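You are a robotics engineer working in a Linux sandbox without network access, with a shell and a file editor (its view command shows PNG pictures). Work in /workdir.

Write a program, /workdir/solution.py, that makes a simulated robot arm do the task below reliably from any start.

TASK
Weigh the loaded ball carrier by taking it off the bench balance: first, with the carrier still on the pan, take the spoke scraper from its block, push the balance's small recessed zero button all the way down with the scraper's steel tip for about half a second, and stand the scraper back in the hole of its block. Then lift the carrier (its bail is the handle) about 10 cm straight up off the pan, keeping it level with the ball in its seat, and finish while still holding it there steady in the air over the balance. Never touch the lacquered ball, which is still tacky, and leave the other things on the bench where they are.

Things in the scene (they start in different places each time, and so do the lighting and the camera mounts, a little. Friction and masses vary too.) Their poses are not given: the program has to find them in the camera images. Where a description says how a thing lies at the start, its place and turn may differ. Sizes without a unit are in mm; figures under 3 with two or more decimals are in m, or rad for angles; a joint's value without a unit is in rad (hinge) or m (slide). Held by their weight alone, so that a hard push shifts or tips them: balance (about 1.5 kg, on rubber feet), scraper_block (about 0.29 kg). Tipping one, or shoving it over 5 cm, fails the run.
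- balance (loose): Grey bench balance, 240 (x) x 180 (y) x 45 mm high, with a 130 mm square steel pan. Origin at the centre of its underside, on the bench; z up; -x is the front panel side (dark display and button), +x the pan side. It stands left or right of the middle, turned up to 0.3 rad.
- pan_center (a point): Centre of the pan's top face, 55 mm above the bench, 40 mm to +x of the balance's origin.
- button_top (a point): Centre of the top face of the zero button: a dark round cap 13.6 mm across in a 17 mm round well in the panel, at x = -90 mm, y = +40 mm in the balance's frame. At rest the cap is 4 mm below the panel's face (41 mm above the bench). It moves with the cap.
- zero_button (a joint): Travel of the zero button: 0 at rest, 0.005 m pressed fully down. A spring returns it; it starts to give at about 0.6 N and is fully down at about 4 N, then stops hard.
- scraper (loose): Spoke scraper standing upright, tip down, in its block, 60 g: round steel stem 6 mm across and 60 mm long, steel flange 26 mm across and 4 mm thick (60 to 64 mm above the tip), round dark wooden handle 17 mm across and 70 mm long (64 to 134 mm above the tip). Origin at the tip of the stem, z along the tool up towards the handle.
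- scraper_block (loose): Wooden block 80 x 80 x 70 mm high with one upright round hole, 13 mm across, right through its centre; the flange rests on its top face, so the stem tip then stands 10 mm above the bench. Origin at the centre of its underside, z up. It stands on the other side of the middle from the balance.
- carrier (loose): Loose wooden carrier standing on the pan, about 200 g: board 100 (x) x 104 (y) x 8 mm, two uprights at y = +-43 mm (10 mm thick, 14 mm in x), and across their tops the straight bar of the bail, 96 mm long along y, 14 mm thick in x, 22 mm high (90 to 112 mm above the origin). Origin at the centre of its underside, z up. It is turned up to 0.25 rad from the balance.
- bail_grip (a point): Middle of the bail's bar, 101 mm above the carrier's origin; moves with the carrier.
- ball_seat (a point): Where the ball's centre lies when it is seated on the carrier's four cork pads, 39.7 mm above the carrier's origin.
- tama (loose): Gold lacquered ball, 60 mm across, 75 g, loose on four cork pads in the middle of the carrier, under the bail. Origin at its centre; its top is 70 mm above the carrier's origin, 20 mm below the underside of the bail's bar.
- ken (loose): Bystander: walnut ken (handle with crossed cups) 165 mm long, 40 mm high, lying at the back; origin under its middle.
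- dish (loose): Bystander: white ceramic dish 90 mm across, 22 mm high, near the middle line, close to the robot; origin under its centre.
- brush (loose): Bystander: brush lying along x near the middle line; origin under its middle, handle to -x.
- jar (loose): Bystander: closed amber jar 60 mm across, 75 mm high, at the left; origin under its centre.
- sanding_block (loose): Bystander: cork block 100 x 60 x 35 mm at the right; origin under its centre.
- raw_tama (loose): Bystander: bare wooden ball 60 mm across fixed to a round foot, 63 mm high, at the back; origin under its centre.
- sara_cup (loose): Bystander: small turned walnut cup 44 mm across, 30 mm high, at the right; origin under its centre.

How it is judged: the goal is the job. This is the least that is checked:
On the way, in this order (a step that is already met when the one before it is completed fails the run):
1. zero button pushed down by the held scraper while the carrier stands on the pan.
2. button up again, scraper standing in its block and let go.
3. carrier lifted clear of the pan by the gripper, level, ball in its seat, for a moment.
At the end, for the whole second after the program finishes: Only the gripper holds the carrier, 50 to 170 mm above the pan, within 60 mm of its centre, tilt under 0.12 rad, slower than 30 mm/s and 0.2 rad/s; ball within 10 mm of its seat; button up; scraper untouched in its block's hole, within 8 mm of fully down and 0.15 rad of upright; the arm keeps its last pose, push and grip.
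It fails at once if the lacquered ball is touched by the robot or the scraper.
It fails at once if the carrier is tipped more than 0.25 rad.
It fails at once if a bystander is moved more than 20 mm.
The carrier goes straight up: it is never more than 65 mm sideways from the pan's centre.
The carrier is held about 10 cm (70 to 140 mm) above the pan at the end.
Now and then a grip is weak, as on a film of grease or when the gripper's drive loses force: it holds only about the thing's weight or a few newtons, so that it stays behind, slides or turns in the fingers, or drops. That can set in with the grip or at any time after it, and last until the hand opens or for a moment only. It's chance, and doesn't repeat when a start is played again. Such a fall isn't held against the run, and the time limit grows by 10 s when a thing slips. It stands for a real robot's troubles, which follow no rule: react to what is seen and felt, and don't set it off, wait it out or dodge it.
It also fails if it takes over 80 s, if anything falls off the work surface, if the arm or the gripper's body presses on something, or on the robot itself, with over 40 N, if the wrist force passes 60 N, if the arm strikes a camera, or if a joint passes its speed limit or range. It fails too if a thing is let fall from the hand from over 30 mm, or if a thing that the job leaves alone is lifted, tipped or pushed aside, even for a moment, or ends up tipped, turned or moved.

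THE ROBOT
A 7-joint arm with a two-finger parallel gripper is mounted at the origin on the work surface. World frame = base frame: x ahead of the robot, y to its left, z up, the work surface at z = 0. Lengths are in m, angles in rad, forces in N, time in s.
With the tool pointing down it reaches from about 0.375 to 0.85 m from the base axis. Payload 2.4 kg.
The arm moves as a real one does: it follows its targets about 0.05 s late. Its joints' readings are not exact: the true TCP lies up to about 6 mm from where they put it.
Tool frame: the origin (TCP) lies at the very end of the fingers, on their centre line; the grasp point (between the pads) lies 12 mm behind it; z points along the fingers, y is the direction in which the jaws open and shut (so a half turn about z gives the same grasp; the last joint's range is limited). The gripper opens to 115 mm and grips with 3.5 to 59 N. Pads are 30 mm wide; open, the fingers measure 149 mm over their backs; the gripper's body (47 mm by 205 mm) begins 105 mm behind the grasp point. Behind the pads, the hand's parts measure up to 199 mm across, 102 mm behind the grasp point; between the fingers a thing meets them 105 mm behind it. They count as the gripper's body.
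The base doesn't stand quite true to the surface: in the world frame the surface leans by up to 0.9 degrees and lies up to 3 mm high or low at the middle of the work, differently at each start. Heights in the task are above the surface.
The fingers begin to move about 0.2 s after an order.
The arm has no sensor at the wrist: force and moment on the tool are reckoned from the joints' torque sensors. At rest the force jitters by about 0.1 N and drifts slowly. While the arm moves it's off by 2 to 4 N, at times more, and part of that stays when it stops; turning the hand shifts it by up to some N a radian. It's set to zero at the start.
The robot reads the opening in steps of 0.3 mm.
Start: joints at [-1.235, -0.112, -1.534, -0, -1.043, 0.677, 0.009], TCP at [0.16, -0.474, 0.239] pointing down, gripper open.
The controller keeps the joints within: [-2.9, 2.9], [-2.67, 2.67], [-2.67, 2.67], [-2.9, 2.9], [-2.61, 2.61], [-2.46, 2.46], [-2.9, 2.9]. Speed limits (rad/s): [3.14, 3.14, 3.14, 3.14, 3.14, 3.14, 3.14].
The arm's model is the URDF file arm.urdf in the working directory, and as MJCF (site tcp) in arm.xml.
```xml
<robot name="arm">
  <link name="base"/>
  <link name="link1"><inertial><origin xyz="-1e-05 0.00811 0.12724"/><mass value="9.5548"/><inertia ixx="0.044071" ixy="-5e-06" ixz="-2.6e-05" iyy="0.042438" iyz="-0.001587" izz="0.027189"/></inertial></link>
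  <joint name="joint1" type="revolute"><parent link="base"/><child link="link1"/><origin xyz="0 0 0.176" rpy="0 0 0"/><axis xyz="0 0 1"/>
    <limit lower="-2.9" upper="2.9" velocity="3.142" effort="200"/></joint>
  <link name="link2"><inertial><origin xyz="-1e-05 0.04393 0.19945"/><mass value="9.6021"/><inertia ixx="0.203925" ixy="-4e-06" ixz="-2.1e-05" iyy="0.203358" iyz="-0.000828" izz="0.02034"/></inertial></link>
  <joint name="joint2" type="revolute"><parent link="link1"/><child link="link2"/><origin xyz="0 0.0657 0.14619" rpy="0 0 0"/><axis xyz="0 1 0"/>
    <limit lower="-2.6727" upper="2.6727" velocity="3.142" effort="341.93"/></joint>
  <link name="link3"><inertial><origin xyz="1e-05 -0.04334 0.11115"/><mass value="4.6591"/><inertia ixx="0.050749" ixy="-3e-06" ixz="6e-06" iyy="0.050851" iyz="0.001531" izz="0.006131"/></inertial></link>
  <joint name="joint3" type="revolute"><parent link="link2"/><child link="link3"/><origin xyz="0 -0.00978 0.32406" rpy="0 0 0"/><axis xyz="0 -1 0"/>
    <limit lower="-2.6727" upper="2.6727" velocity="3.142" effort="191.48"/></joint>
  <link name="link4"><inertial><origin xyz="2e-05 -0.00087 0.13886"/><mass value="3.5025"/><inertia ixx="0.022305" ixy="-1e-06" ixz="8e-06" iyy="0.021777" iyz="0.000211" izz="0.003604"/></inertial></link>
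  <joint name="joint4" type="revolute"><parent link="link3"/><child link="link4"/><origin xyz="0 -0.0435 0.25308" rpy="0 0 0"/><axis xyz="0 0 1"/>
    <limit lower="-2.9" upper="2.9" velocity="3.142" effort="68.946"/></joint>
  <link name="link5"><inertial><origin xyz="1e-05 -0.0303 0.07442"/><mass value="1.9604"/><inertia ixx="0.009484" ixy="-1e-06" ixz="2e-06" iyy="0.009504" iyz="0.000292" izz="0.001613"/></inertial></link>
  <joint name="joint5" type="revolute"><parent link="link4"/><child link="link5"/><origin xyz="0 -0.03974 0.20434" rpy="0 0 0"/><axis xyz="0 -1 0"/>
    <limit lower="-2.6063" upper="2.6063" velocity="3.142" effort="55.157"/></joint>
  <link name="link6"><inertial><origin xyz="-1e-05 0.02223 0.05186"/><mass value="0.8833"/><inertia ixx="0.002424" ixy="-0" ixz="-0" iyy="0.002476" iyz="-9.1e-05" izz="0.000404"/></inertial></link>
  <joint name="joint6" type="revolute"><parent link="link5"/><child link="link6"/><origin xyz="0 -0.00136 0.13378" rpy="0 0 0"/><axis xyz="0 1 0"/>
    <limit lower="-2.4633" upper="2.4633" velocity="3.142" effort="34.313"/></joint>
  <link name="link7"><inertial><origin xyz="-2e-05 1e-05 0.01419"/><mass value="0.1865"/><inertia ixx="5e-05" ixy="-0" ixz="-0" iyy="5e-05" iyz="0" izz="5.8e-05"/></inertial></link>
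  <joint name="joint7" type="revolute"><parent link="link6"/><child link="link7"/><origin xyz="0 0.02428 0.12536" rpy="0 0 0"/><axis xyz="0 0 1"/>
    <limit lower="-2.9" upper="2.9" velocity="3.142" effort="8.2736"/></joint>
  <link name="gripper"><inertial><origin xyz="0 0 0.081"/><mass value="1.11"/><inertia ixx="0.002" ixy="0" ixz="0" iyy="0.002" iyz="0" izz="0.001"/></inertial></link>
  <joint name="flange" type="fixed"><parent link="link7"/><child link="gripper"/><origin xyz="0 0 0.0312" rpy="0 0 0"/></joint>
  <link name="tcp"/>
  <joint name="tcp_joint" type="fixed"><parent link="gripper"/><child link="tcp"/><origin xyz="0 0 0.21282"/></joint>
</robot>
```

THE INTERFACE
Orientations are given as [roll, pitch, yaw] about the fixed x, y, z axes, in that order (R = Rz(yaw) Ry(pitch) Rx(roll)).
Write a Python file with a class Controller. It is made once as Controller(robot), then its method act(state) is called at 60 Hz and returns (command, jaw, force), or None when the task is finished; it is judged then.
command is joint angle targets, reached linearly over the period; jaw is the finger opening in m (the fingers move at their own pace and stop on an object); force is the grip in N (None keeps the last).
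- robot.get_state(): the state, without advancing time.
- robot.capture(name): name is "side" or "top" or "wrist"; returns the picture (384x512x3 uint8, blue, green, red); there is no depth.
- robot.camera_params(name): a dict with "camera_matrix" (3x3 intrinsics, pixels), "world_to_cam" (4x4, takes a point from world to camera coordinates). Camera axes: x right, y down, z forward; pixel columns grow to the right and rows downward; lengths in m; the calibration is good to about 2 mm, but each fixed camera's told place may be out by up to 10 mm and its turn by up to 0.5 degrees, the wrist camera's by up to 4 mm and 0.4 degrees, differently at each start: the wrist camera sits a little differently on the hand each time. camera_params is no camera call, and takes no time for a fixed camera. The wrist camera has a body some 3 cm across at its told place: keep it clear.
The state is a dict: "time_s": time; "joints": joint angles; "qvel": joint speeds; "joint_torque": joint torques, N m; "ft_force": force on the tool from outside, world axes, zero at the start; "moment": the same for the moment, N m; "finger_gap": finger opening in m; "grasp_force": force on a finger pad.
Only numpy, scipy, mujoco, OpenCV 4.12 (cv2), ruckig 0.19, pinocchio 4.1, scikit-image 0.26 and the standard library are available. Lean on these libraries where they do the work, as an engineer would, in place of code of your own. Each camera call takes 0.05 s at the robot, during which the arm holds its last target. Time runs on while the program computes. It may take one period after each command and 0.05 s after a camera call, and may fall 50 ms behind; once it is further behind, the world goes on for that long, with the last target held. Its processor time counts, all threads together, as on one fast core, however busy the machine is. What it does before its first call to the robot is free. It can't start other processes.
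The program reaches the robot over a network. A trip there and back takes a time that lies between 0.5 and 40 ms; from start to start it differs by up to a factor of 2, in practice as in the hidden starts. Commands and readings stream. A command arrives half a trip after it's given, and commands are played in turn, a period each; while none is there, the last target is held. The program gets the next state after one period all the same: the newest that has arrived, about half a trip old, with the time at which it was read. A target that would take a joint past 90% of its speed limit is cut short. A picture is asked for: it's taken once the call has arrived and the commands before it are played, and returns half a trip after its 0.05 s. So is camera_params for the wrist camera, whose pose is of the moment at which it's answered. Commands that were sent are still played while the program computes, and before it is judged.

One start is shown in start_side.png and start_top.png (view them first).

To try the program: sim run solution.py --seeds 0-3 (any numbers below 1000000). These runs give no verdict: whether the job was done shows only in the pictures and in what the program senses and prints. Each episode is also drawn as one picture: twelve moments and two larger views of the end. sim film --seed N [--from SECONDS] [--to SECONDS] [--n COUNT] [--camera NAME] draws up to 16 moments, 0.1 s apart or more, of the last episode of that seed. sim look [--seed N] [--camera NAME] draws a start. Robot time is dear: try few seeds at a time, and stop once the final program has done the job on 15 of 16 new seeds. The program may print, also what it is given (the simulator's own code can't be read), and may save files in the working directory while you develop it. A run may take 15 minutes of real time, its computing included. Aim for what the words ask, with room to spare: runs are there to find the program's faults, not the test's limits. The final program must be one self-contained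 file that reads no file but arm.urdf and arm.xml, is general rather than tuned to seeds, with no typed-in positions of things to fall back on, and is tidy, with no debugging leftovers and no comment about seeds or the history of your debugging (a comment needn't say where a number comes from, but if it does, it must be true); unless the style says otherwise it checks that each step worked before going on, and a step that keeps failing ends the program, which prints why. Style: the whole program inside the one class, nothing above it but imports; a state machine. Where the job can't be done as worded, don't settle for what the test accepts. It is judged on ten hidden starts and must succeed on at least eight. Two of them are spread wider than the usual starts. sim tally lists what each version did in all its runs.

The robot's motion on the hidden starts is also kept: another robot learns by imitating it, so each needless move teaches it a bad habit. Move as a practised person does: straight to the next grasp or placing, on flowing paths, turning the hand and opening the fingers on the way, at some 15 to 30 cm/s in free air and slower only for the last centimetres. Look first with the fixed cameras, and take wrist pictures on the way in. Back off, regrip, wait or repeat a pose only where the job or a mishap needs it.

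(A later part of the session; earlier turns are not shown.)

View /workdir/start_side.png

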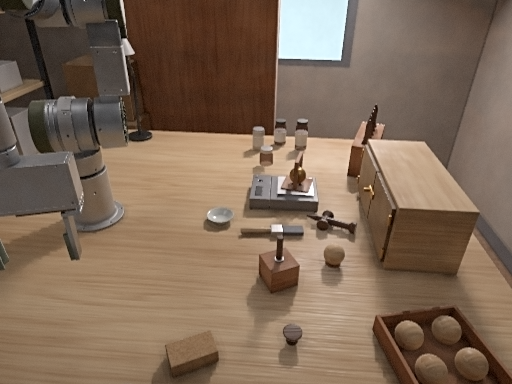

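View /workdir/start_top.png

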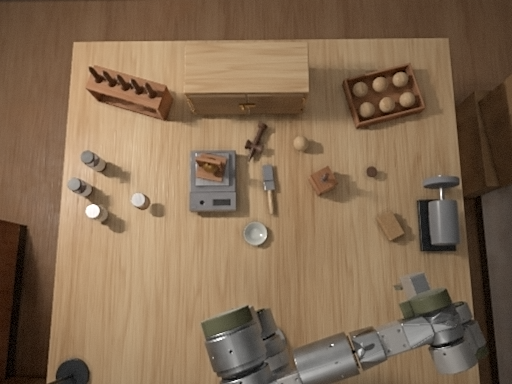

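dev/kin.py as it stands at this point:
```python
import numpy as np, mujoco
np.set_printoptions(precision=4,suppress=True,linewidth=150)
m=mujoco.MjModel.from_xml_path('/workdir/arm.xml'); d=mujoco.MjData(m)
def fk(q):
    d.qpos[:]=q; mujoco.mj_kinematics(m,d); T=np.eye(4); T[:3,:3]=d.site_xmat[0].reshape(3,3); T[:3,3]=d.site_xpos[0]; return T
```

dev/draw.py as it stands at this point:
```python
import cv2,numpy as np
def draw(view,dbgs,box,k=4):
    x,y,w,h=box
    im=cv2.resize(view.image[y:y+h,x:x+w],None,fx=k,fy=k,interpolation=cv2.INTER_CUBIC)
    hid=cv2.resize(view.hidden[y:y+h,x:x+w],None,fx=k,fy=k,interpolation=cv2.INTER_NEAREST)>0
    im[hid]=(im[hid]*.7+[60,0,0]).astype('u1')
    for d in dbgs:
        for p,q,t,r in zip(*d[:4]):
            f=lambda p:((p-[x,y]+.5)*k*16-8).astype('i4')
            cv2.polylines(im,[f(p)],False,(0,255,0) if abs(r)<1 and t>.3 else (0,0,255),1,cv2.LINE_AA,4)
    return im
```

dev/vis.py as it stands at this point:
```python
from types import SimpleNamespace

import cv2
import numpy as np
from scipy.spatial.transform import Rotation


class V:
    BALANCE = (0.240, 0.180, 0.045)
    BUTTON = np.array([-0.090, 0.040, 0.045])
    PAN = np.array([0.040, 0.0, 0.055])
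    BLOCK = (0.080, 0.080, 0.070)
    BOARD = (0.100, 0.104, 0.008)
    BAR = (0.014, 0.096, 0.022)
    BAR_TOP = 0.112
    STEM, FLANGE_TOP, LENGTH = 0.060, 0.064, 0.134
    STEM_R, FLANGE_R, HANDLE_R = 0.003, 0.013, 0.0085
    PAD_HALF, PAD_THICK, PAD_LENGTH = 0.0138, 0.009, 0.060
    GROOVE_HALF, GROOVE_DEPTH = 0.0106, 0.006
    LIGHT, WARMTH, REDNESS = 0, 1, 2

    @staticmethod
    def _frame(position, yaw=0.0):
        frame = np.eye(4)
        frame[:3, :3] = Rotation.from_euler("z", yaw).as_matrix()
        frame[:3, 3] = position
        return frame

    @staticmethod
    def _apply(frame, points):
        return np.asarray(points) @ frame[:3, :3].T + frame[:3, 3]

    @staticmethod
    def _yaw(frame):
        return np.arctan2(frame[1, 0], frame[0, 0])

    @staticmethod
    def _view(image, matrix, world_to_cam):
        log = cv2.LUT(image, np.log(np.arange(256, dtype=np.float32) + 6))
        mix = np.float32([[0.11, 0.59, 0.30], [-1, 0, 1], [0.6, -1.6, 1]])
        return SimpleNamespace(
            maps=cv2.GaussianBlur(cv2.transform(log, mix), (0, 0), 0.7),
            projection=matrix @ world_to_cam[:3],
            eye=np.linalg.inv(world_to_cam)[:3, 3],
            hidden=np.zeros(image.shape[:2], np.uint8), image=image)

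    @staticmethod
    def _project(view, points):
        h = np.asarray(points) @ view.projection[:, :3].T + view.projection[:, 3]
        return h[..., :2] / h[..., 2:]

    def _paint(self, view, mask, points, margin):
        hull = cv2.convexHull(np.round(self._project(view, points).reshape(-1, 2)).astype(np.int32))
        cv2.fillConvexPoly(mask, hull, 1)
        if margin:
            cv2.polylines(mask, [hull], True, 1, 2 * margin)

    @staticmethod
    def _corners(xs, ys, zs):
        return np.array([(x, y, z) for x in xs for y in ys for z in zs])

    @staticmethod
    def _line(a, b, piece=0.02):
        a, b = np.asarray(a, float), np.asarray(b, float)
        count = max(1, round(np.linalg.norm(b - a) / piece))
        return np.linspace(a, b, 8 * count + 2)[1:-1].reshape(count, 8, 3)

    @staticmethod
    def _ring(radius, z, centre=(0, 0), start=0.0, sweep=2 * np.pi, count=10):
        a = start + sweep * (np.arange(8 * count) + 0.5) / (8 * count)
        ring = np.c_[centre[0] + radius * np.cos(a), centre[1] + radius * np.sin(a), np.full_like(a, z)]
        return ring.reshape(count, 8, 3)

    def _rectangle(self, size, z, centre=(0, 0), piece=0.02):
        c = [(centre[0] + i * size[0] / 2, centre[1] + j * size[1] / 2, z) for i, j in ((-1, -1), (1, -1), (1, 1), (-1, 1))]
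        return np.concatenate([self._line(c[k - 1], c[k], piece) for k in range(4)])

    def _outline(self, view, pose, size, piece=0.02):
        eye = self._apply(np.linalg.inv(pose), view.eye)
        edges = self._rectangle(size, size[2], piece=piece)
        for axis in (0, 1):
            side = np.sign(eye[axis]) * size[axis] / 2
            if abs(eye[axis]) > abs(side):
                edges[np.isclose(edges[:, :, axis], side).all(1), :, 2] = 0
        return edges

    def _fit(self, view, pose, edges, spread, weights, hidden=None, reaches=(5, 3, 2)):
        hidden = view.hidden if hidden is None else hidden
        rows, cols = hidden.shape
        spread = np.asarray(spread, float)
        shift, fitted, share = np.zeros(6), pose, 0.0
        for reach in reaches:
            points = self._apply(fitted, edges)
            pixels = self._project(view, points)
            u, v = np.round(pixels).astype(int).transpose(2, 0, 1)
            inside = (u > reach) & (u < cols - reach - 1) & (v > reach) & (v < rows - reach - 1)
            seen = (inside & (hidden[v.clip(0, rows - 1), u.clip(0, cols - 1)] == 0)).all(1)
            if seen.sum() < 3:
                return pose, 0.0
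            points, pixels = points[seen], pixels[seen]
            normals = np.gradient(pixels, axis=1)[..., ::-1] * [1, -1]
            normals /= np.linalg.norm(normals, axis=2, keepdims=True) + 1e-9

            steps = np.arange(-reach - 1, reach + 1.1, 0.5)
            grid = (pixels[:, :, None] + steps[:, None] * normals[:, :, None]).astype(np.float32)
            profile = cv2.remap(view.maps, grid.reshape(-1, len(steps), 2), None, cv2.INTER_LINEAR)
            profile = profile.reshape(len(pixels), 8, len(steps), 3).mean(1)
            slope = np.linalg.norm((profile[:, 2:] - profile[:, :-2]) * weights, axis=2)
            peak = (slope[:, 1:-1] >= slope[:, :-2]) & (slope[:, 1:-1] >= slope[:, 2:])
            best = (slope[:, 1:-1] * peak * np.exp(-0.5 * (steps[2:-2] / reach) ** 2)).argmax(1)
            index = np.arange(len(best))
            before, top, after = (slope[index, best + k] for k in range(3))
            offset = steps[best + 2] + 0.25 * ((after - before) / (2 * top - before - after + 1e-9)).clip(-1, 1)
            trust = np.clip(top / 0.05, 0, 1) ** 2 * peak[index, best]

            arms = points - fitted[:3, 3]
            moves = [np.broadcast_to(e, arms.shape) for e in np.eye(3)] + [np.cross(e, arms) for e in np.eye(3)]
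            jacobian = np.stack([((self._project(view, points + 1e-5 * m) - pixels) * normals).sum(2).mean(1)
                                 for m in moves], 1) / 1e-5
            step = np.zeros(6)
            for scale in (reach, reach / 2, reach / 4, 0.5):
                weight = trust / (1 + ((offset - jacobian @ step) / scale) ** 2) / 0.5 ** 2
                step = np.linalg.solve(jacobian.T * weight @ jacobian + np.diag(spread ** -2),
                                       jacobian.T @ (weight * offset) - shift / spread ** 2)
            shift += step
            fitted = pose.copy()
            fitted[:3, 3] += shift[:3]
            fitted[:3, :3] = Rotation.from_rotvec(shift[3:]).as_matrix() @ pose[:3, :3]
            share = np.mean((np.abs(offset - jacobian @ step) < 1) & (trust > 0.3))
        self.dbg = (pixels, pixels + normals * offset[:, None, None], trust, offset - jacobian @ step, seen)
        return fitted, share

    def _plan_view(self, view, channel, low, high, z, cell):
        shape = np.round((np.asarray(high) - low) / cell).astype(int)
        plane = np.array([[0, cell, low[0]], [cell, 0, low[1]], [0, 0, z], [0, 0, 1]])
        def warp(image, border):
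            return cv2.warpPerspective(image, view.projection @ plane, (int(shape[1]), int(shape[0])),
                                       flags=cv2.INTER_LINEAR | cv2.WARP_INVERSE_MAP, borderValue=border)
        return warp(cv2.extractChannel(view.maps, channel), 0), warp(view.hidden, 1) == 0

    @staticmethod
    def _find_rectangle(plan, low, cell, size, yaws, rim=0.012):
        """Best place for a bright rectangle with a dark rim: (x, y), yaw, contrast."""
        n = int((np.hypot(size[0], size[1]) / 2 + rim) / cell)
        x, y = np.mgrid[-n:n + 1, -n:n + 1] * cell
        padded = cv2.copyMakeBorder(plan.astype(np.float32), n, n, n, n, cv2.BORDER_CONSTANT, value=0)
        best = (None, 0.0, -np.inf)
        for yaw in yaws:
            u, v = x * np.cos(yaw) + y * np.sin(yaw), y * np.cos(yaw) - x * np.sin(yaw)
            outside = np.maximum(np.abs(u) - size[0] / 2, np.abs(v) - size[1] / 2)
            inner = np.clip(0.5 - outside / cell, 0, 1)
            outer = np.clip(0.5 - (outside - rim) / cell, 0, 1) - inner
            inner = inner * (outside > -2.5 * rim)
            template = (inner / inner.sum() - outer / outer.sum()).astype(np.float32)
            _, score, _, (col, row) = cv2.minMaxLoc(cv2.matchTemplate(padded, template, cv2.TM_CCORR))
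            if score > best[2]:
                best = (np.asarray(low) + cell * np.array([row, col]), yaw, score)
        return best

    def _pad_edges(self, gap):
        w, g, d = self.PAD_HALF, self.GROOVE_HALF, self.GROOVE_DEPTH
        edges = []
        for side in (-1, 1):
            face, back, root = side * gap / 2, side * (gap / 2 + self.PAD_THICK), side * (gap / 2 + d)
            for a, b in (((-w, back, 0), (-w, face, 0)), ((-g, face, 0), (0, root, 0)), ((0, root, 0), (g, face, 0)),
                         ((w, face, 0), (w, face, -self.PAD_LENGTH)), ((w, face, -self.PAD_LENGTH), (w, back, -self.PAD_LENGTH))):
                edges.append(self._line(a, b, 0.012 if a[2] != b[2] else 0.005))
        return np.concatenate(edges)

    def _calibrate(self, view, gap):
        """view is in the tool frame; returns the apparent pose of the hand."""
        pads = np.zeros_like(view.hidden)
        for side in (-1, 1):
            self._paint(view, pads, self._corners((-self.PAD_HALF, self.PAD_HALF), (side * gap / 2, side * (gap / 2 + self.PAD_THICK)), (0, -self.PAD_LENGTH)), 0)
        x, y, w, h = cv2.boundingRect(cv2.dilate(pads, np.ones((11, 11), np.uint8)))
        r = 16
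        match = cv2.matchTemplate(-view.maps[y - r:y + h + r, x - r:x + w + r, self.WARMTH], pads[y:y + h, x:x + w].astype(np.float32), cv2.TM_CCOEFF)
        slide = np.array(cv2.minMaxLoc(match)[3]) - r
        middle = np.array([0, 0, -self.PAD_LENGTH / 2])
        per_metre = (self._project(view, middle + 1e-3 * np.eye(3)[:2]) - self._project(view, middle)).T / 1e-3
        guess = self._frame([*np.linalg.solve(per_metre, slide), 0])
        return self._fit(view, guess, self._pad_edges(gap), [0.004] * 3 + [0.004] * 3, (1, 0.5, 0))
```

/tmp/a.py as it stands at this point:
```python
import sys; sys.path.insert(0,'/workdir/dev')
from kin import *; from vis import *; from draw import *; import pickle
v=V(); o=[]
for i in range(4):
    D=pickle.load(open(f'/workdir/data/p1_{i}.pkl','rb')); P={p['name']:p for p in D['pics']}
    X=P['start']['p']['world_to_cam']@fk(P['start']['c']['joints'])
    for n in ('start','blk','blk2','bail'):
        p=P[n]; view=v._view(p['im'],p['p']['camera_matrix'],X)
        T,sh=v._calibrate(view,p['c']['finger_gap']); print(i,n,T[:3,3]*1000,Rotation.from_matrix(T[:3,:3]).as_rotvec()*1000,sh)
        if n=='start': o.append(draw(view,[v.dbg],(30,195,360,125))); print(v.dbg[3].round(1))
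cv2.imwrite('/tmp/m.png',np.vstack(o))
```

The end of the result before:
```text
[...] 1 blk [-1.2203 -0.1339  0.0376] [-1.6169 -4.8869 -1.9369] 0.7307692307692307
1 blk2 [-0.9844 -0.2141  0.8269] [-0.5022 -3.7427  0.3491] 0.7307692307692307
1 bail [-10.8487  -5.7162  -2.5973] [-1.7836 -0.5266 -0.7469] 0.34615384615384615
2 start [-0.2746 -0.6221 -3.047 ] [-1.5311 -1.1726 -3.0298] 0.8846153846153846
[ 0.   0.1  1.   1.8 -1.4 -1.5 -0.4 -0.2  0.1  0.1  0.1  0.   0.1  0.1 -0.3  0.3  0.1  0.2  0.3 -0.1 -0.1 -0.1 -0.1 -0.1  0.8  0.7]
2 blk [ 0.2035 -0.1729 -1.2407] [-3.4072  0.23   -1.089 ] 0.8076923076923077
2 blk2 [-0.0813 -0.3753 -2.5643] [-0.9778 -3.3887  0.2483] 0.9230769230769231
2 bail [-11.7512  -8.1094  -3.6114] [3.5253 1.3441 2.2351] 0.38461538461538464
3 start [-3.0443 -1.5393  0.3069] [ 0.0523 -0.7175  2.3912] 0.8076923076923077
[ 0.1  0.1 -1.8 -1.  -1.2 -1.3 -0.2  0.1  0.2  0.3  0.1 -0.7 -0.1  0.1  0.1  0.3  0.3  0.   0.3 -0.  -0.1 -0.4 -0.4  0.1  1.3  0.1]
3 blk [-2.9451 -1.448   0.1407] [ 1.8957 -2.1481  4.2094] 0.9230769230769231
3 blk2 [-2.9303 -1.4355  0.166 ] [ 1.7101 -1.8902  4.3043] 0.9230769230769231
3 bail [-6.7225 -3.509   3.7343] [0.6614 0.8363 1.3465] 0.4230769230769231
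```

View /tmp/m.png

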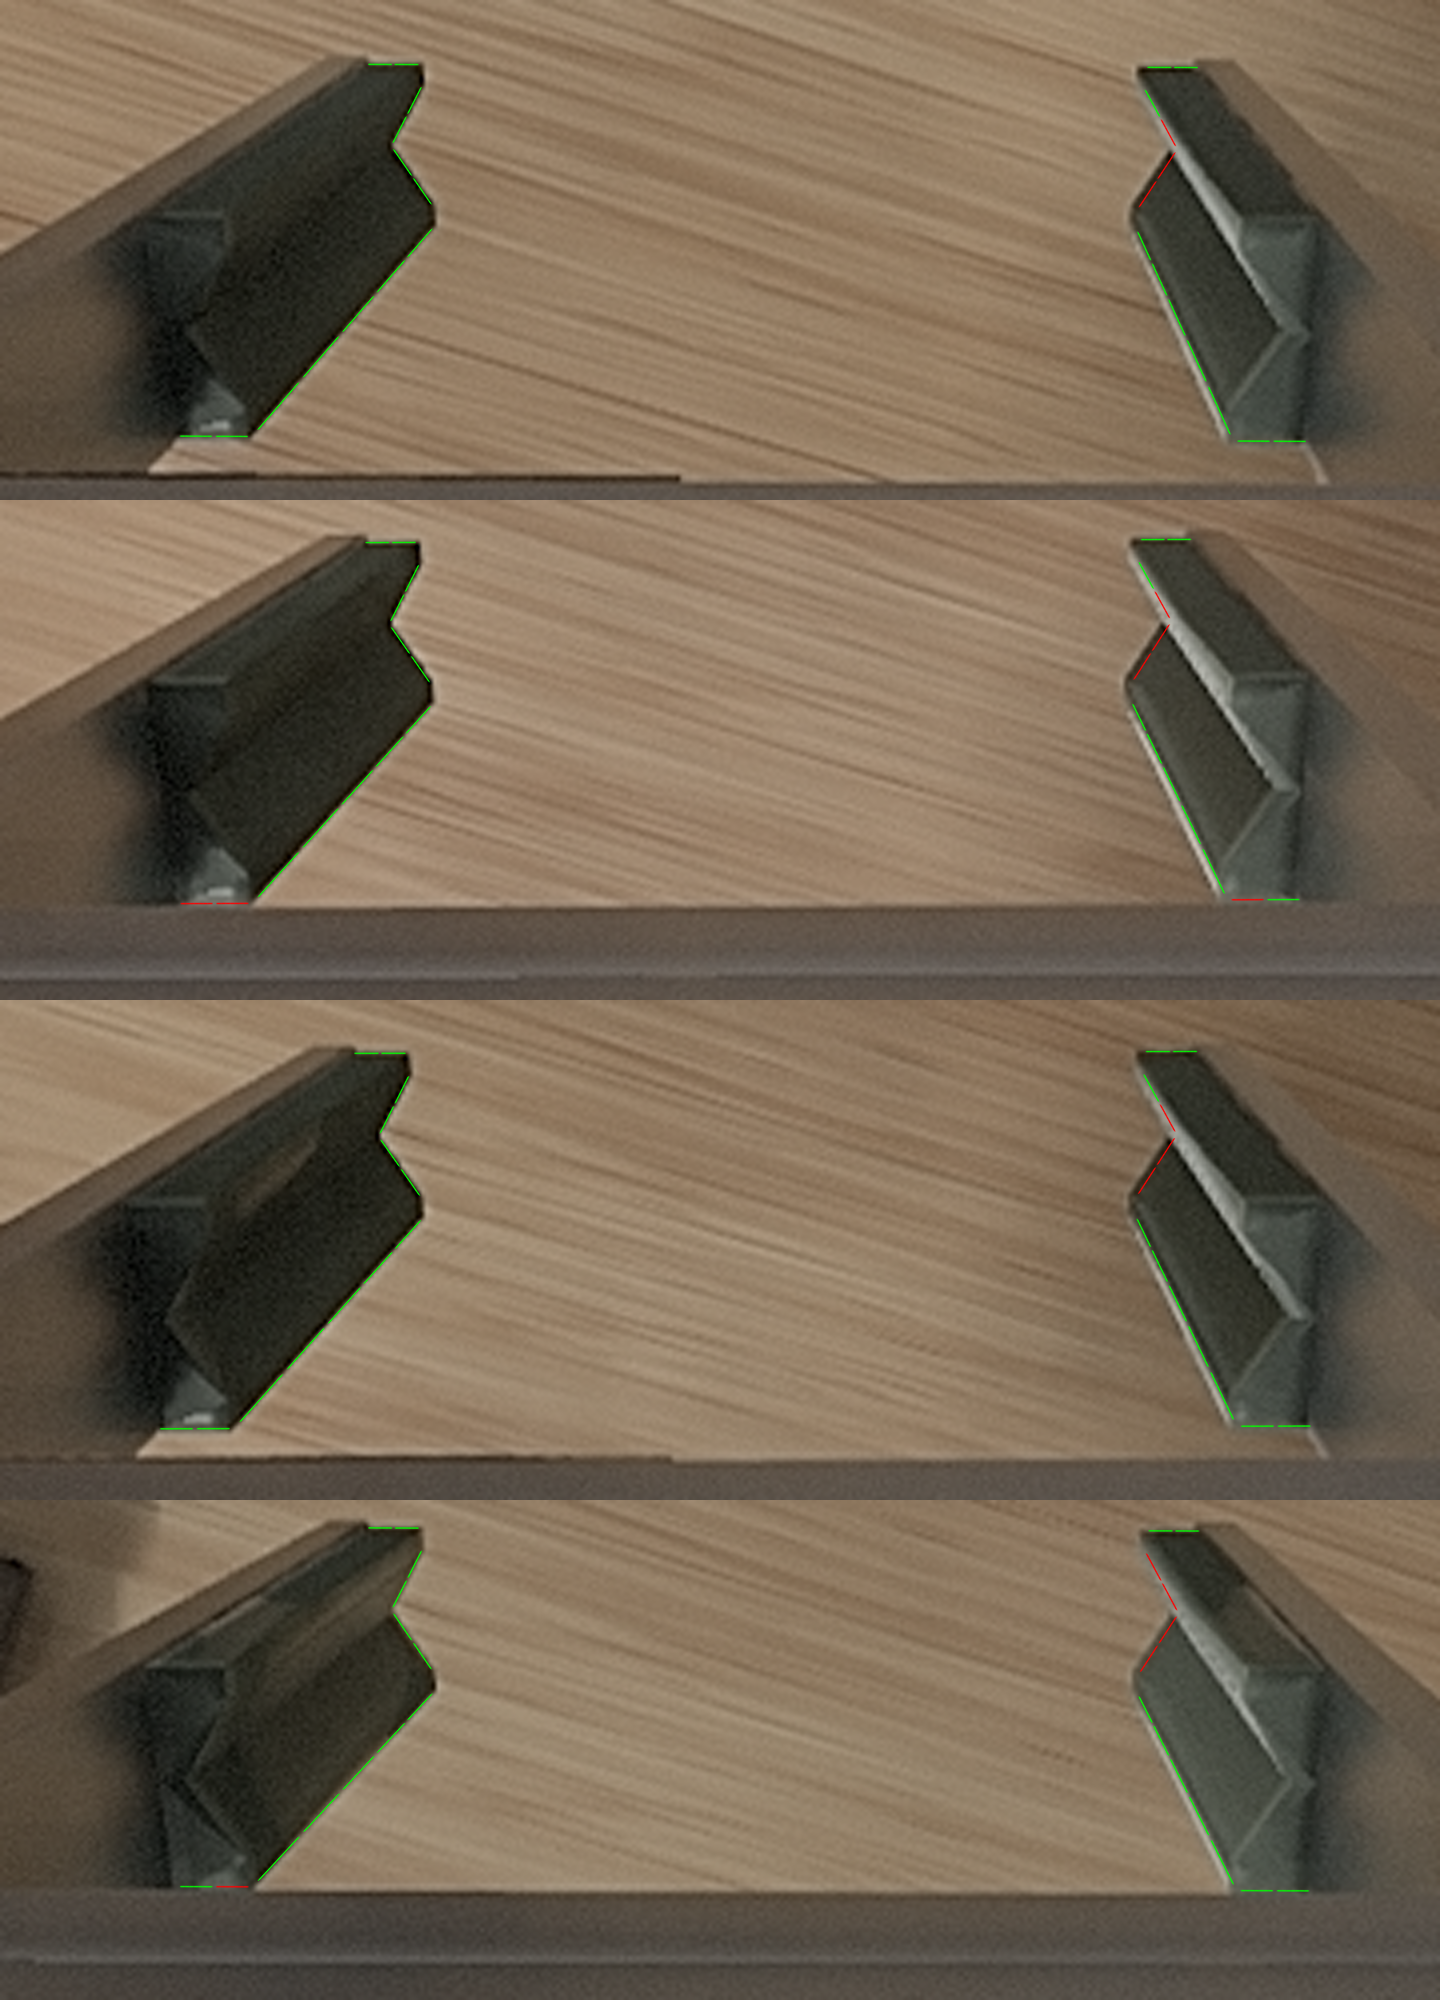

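```bash
cd /workdir; python - <<'E'
s=open('dev/vis.py').read()
s=s.replace('''        mix = np.float32([[0.11, 0.59, 0.30], [-1, 0, 1], [0.6, -1.6, 1]])
        return SimpleNamespace(
            maps=cv2.GaussianBlur(cv2.transform(log, mix), (0, 0), 0.7),''','''        maps = cv2.transform(log, np.float32([[0, 0, 0], [-1, 0, 1], [0.6, -1.6, 1]]))
        grey = cv2.cvtColor(image, cv2.COLOR_BGR2GRAY)
        maps[..., 0] = grey / np.float32(grey.mean() + 1)
        return SimpleNamespace(
            maps=cv2.GaussianBlur(maps, (0, 0), 0.7),''')
a=s.index("            for a, b in (((-w, back"); b=s.index("        return np.concatenate(edges)\n\n    def _calibrate")
s=s[:a]+'''            edges += [self._line((-w, back, 0), (-w, face, 0), 0.004), self._line((0, root, 0), (g, face, 0), 0.003)]
            if side > 0:
                edges += [self._line((-g, face, 0), (0, root, 0), 0.004), self._line((w, face, 0), (w, face, -0.05), 0.012)]
'''+s[b:]
s=s.replace("(1, 0.5, 0))","(1, 0.3, 0))")
s+='''
    def _hide_hand(self, view, tool, gap):
        for side in (-1, 1):
            finger = np.r_[self._corners((-0.015, 0.015), (side * gap / 2, side * (gap / 2 + 0.016)), (0,)),
                           self._corners((-0.015, 0.015), (side * gap / 2, side * (gap / 2 + 0.026)), (-0.11,))]
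            self._paint(view, view.hidden, self._apply(tool, finger), 3)
        self._paint(view, view.hidden, self._apply(tool, self._corners((-0.0245, 0.0245), (-0.1, 0.1), (-0.115, -0.16))), 4)

    def _find_block(self, view, low, high, cell, z=0.0):
        plan, seen = self._plan_view(view, self.REDNESS, low, high, z + self.BLOCK[2] - 0.008, cell)
        plan = np.clip(plan - np.median(plan[seen]), -0.02, 0.07) * seen
        place, yaw, score = self._find_rectangle(plan, low, cell, (0.083, 0.083), np.arange(0, np.pi / 2, 0.1))
        return self._frame([*place, z], yaw), score

    def _find_balance(self, view, low, high, cell, yaws, z=0.0):
        plan, seen = self._plan_view(view, self.WARMTH, low, high, z + self.BALANCE[2] - 0.005, cell)
        plan = np.clip(np.percentile(plan[seen], 75) - plan, 0, 0.45) * seen
        place, yaw, score = self._find_rectangle(plan, low, cell, self.BALANCE, yaws)
        return self._frame([*place, z], yaw), score

    def _find_carrier(self, view, balance, cell):
        pan = self._apply(balance, self.PAN)
        low = pan[:2] - 0.1
        plan, seen = self._plan_view(view, self.WARMTH, low, low + 0.2, pan[2] + self.BOARD[2], cell)
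        plan = np.clip(plan - np.percentile(plan[seen], 20), 0, 0.5)
        plan[~seen] = 0.25
        place, yaw, score = self._find_rectangle(plan, low, cell, self.BOARD, self._yaw(balance) + np.arange(-0.45, 0.46, 0.05))
        return self._frame([*place, pan[2]], yaw), score

    def _rod(self, view, pose, radius, z0, z1, piece=0.02):
        eye = self._apply(np.linalg.inv(pose), view.eye)
        across = radius * np.array([-eye[1], eye[0]]) / np.hypot(eye[0], eye[1])
        return np.concatenate([self._line((*(s * across), z0), (*(s * across), z1), piece) for s in (-1, 1)])

    def _facing_arc(self, view, pose, radius, z, sweep, count):
        eye = self._apply(np.linalg.inv(pose), view.eye)
        return self._ring(radius, z, start=np.arctan2(eye[1], eye[0]) - sweep / 2, sweep=sweep, count=count)

    def _scraper_hull(self, pose):
        return self._apply(pose, np.r_[self._ring(self.FLANGE_R, self.STEM, count=1)[0], self._ring(self.HANDLE_R, self.LENGTH, count=1)[0]])

    def _fit_block(self, view, guess):
        hidden = view.hidden.copy()
        self._paint(view, hidden, self._scraper_hull(guess @ self._frame([0, 0, 0.01])), 3)
        return self._fit(view, guess, self._outline(view, guess, self.BLOCK, 0.013), (0.01, 0.01, 0.004, 0.008, 0.008, 0.1), (0.6, 0, 5), hidden)

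    def _fit_standing_scraper(self, view, guess):
        edges = np.concatenate([self._ring(self.HANDLE_R, self.LENGTH, count=8),
                                self._rod(view, guess, self.HANDLE_R, 0.09, self.LENGTH),
                                self._facing_arc(view, guess, self.FLANGE_R, self.STEM + 0.002, 4.2, 6)])
        return self._fit(view, guess, edges, (0.004, 0.004, 0.001, 0.008, 0.008, 1e-4), (1, 0.5, 0))

    def _fit_balance(self, view, guess, carrier):
        hidden = view.hidden.copy()
        self._paint(view, hidden, self._apply(carrier, self._corners((-0.012, 0.012), (-0.052, 0.052), (0, self.BAR_TOP))), 4)
        edges = np.concatenate([self._outline(view, guess, self.BALANCE), self._ring(0.0085, self.BUTTON[2], self.BUTTON[:2], count=6)])
        return self._fit(view, guess, edges, (0.01, 0.01, 0.005, 0.008, 0.008, 0.1), (0.7, 1, 0), hidden)

    def _fit_carrier(self, view, guess):
        board = self._outline(view, guess, self.BOARD, 0.013)
        board = board[np.abs(board[:, :, 0]).min(1) > 0.01]
        bar = self._rectangle(self.BAR, self.BAR_TOP, piece=0.012)
        return self._fit(view, guess, np.concatenate([board, bar]), (0.01, 0.01, 0.003, 0.008, 0.008, 0.1), (1, 1, 0))
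'''
open('dev/vis.py','w').write(s)
E
cat > /tmp/a.py <<'E'
import sys,time; sys.path.insert(0,'/workdir/dev')
from kin import *; from vis import *; from draw import *; import pickle
v=V(); o=[]
def sh(n,T,s): print('  ',n,(T[:3,3]*1000).round(1),(Rotation.from_matrix(T[:3,:3]).as_euler('xyz')).round(3),round(s,2))
for i in range(4):
    D=pickle.load(open(f'/workdir/data/p1_{i}.pkl','rb')); P={p['name']:p for p in D['pics']}
    X=P['start']['p']['world_to_cam']@fk(P['start']['c']['joints']);K=P['start']['p']['camera_matrix']
    for n in ('blk','start'):
        p=P[n]; view=v._view(p['im'],K,X)
        T,s=v._calibrate(view,p['c']['finger_gap']); sh(n,T,s)
    print(v.dbg[3].round(1))
    X=X@T
    p=P['top']; top=v._view(p['im'],p['p']['camera_matrix'],p['p']['world_to_cam'])
    t=time.process_time()
    bal,s=v._find_balance(top,(.25,-.55),(.85,.55),.006,np.arange(-.5,.51,.05)); sh('bal',bal,s)
    car,s=v._find_carrier(top,bal,.004); sh('car',car,s)
    y=-.45 if bal[1,3]>0 else 0
    blk,s=v._find_block(top,(.3,y),(.8,y+.45),.005); sh('blk',blk,s); print(time.process_time()-t)
    def wv(n):
        p=P[n]; a,b=p['a'],p['b']; f=1-.05/(b['time_s']-a['time_s']); T=fk(a['joints']*(1-f)+b['joints']*f)
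        view=v._view(p['im'],K,X@np.linalg.inv(T)); v._hide_hand(view,T,b['finger_gap']); return view
    row=[]
    for n in ('blk','blk2'):
        t=time.process_time()
        view=wv(n); b,s=v._find_block(view,blk[:2,3]-.09,blk[:2,3]+.09,.002); sh(n,b,s)
        b,s=v._fit_block(view,b); sh(n,b,s); d=v.dbg
        c,s=v._fit_standing_scraper(view,b@v._frame([0,0,.01])); sh('scr',c,s); print(time.process_time()-t)
    row.append(draw(view,[d,v.dbg],(170,110,130,150),3))
    for n in ('btn','bail'):
        t=time.process_time()
        view=wv(n); b,s=v._find_balance(view,bal[:2,3]-.2,bal[:2,3]+.2,.003,v._yaw(bal)+np.arange(-.06,.07,.03)); sh(n,b,s)
        c,s=v._find_carrier(view,b,.002); sh('car',c,s)
        b,s=v._fit_balance(view,b,c); sh(n,b,s); d=v.dbg; print('   button',v._apply(b,v.BUTTON)*1000)
        c[2,3]=v._apply(b,v.PAN)[2]
        c,s=v._fit_carrier(view,c); sh('car',c,s); print(time.process_time()-t)
        row.append(draw(view,[d,v.dbg],(0,40,300,225) if n=='btn' else (130,70,300,225),2))
    o.append(np.hstack(row))
cv2.imwrite('/tmp/m.png',np.vstack(o))
E
OMP_NUM_THREADS=1 python /tmp/a.py
```

View /tmp/m.png

```text
   blk [ 3.3 -0.5  2.1] [0.002 0.    0.004] 0.79
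   start [ 3.3 -0.9  1.5] [0.001 0.    0.002] 1.0
[ 0.   0.1  0.1  0.  -0.  -0.1  0.1  0.1 -0.1 -0.  -0.   0.1  0.2  0.1 -0.1  0.  -0.   0.  -0. ]
   bal [472. 134.   0.] [ 0.   0.  -0.2] 0.23
   car [507.2 122.1  55. ] [ 0.   0.  -0.3] 0.32
   blk [ 620. -220.    0.] [0.  0.  1.2] 0.03
0.014754811000000034
   blk [ 618. -228.    0.] [0.  0.  1.1] 0.05
   blk [ 618.2 -225.5   -6.4] [-0.    -0.005  1.118] 1.0
   scr [ 618.2 -226.1    3.2] [ 0.006 -0.007  1.118] 0.89
0.016002023000000032
   blk2 [ 618. -228.    0.] [0.  0.  1.1] 0.05
   blk2 [ 618.1 -225.1   -7.3] [-0.001 -0.003  1.118] 1.0
   scr [ 618.8 -225.8    2.3] [ 0.003 -0.008  1.118] 0.83
0.01429889099999998
   btn [449. 126.   0.] [ 0.    0.   -0.23] 0.24
   car [487.9 118.9  55. ] [ 0.    0.   -0.28] 0.29
   btn [450.2 127.6  -8.2] [-0.005  0.015 -0.242] 0.84
   button [373.1786 188.0991  37.9334]
   car [492.5 118.   43.2] [ 0.005 -0.007 -0.286] 0.74
0.02110035499999996
   bail [449. 129.   0.] [ 0.    0.   -0.23] 0.28
   car [491.9 117.9  55. ] [ 0.    0.   -0.28] 0.38
   bail [449.5 129.3  -3.2] [ 0.002  0.005 -0.242] 0.9
   button [371.9669 189.5889  42.3805]
   car [492.  119.4  46.1] [-0.004  0.01  -0.282] 0.9
0.02120989800000006
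   blk [-1.8 -1.2 -0.7] [0.002 0.001 0.001] 0.74
   start [-0.2  0.   3.8] [-0.001 -0.    -0.004] 1.0
[-0.2 -0.1  0.   0.  -0.  -0.1 -0.2 -0.1 -0.2 -0.   0.1  0.1  0.1 -0.  -0.1  0.1  0.   0.   0. ]
   bal [574. 332.   0.] [ 0.    0.   -0.25] 0.25
   car [608.8 326.1  55. ] [ 0.   0.  -0.3] 0.32
   blk [ 515. -120.    0.] [0.  0.  1.2] 0.04
0.014890214999999984
   blk [ 519. -122.    0.] [0.  0.  1.3] 0.06
   blk [ 519.4 -121.2    0.9] [0.002 0.002 1.248] 1.0
   scr [ 520.3 -120.5   10.9] [0.006 0.002 1.248] 0.67
0.015022296000000046
   blk2 [ 519. -122.    0.] [0.  0.  1.3] 0.06
   blk2 [ 519.  -121.3    1.3] [0.002 0.001 1.25 ] 1.0
   scr [ 520.  -120.1   11. ] [ 0.005 -0.004  1.25 ] 0.72
0.014865669999999942
   btn [569. 333.   0.] [ 0.    0.   -0.22] 0.25
   car [610.  328.3  55. ] [ 0.    0.   -0.27] 0.33
   btn [571.9 332.   -2.7] [-0.005  0.013 -0.246] 0.78
   button [495.0064 392.7775  43.2435]
   car [616.  328.2  48.2] [ 0.001 -0.008 -0.29 ] 0.84
0.022203794000000054
   bail [569. 333.   0.] [ 0.    0.   -0.25] 0.27
   car [611.8 327.1  55. ] [ 0.    0.   -0.25] 0.36
   bail [570.9 334.6  -3. ] [-0.007  0.    -0.243] 0.85
   button [493.2944 395.3842  41.7883]
   car [612.9 330.9  51.4] [-0.001  0.014 -0.278] 0.81
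0.02208778899999997
   blk [ 0.5  0.  -0.5] [-0.002 -0.    -0.001] 0.95
   start [ 0.4  0.  -1. ] [-0.002 -0.001 -0.002] 1.0
[-0.1 -0.1  0.   0.  -0.  -0.1  0.3  0.1 -0.3 -0.1 -0.1  0.   0.2  0.  -0.2  0.1  0.   0.1  0.1]
   bal [ 568. -226.    0.] [0.   0.   0.05] 0.24
   car [ 604. -224.   55.] [ 0.  0. -0.] 0.32
   blk [450. 115.   0.] [0.  0.  1.2] 0.05
0.01410202100000002
   blk [446. 121.   0.] [0.  0.  1.2] 0.06
   blk [445.9 123.2  -5.6] [ 0.001 -0.002  1.236] 1.0
   scr [446.4 123.3   4.5] [-0.007  0.001  1.236] 0.72
0.014663354999999934
   blk2 [446. 121.   0.] [0.  0.  1.2] 0.06
   blk2 [445.9 123.4  -5.5] [ 0.001 -0.001  1.234] 1.0
   scr [445.9 124.4   4.5] [-0.001 -0.002  1.234] 0.72
0.014550142000000044
   btn [ 563. -213.    0.] [0.   0.   0.05] 0.21
   car [ 595. -215.   55.] [ 0.  0. -0.] 0.28
   btn [ 564.1 -212.6  -11. ] [-0.004  0.007  0.052] 1.0
   button [ 472.4624 -177.1514   34.5344]
   car [ 597.6 -212.8   43.6] [ 0.009 -0.028  0.02 ] 0.89
0.021113622
   bail [ 563. -213.    0.] [0.   0.   0.05] 0.28
   car [ 599. -215.   55.] [ 0.  0. -0.] 0.34
   bail [ 563.4 -212.6   -8.1] [0.002 0.007 0.051] 0.97
   button [ 471.8029 -177.3548   37.5847]
   car [ 598.5 -213.1   45. ] [-0.004 -0.006  0.016] 0.98
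0.021990289999999968
   blk [-2.6 -1.2  2.2] [0.001 0.    0.001] 0.95
   start [-2.5 -1.   2.2] [0.001 0.    0.002] 1.0
[ 0.   0.2  0.   0.  -0.  -0.1  0.2  0.2 -0.1 -0.1 -0.   0.1  0.1  0.1  0.1  0.1  0.  -0.1 -0.1]
   bal [ 544. -244.    0.] [ 0.    0.   -0.15] 0.23
   car [ 587.6 -250.    55. ] [ 0.   0.  -0.2] 0.32
   blk [505. 305.   0.] [0.  0.  1.2] 0.04
0.015161400999999963
   blk [501. 307.   0.] [0.  0.  1.1] 0.06
   blk [501.  306.5  -0.7] [0.    0.001 1.12 ] 1.0
   scr [500.5 305.2   9.1] [0.006 0.001 1.12 ] 0.83
0.015611076000000002
   blk2 [501. 307.   0.] [0.  0.  1.1] 0.06
   blk2 [501.2 306.9  -1.2] [ 0.    -0.002  1.12 ] 1.0
   scr [501.4 306.2   8.4] [ 0.002 -0.004  1.12 ] 0.89
0.015137038999999963
   btn [ 542. -243.    0.] [ 0.    0.   -0.12] 0.21
   car [ 583.7 -245.8   55. ] [ 0.    0.   -0.17] 0.31
   btn [ 544.4 -242.1  -10.9] [-0.005  0.013 -0.124] 0.93
   button [ 460.6703 -191.1142   35.0375]
   car [ 585.  -245.5   40.2] [ 0.013 -0.016 -0.161] 0.56
0.02214472700000003
   bail [ 545. -243.    0.] [ 0.    0.   -0.12] 0.24
   car [ 590.7 -247.8   55. ] [ 0.    0.   -0.17] 0.36
   bail [ 543.7 -240.3  -11. ] [ 0.007  0.    -0.119] 0.91
   button [ 459.0563 -190.1557   34.3087]
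   car [ 592.  -246.9   41.9] [-0.002  0.006 -0.164] 0.76
0.021690333000000006
```

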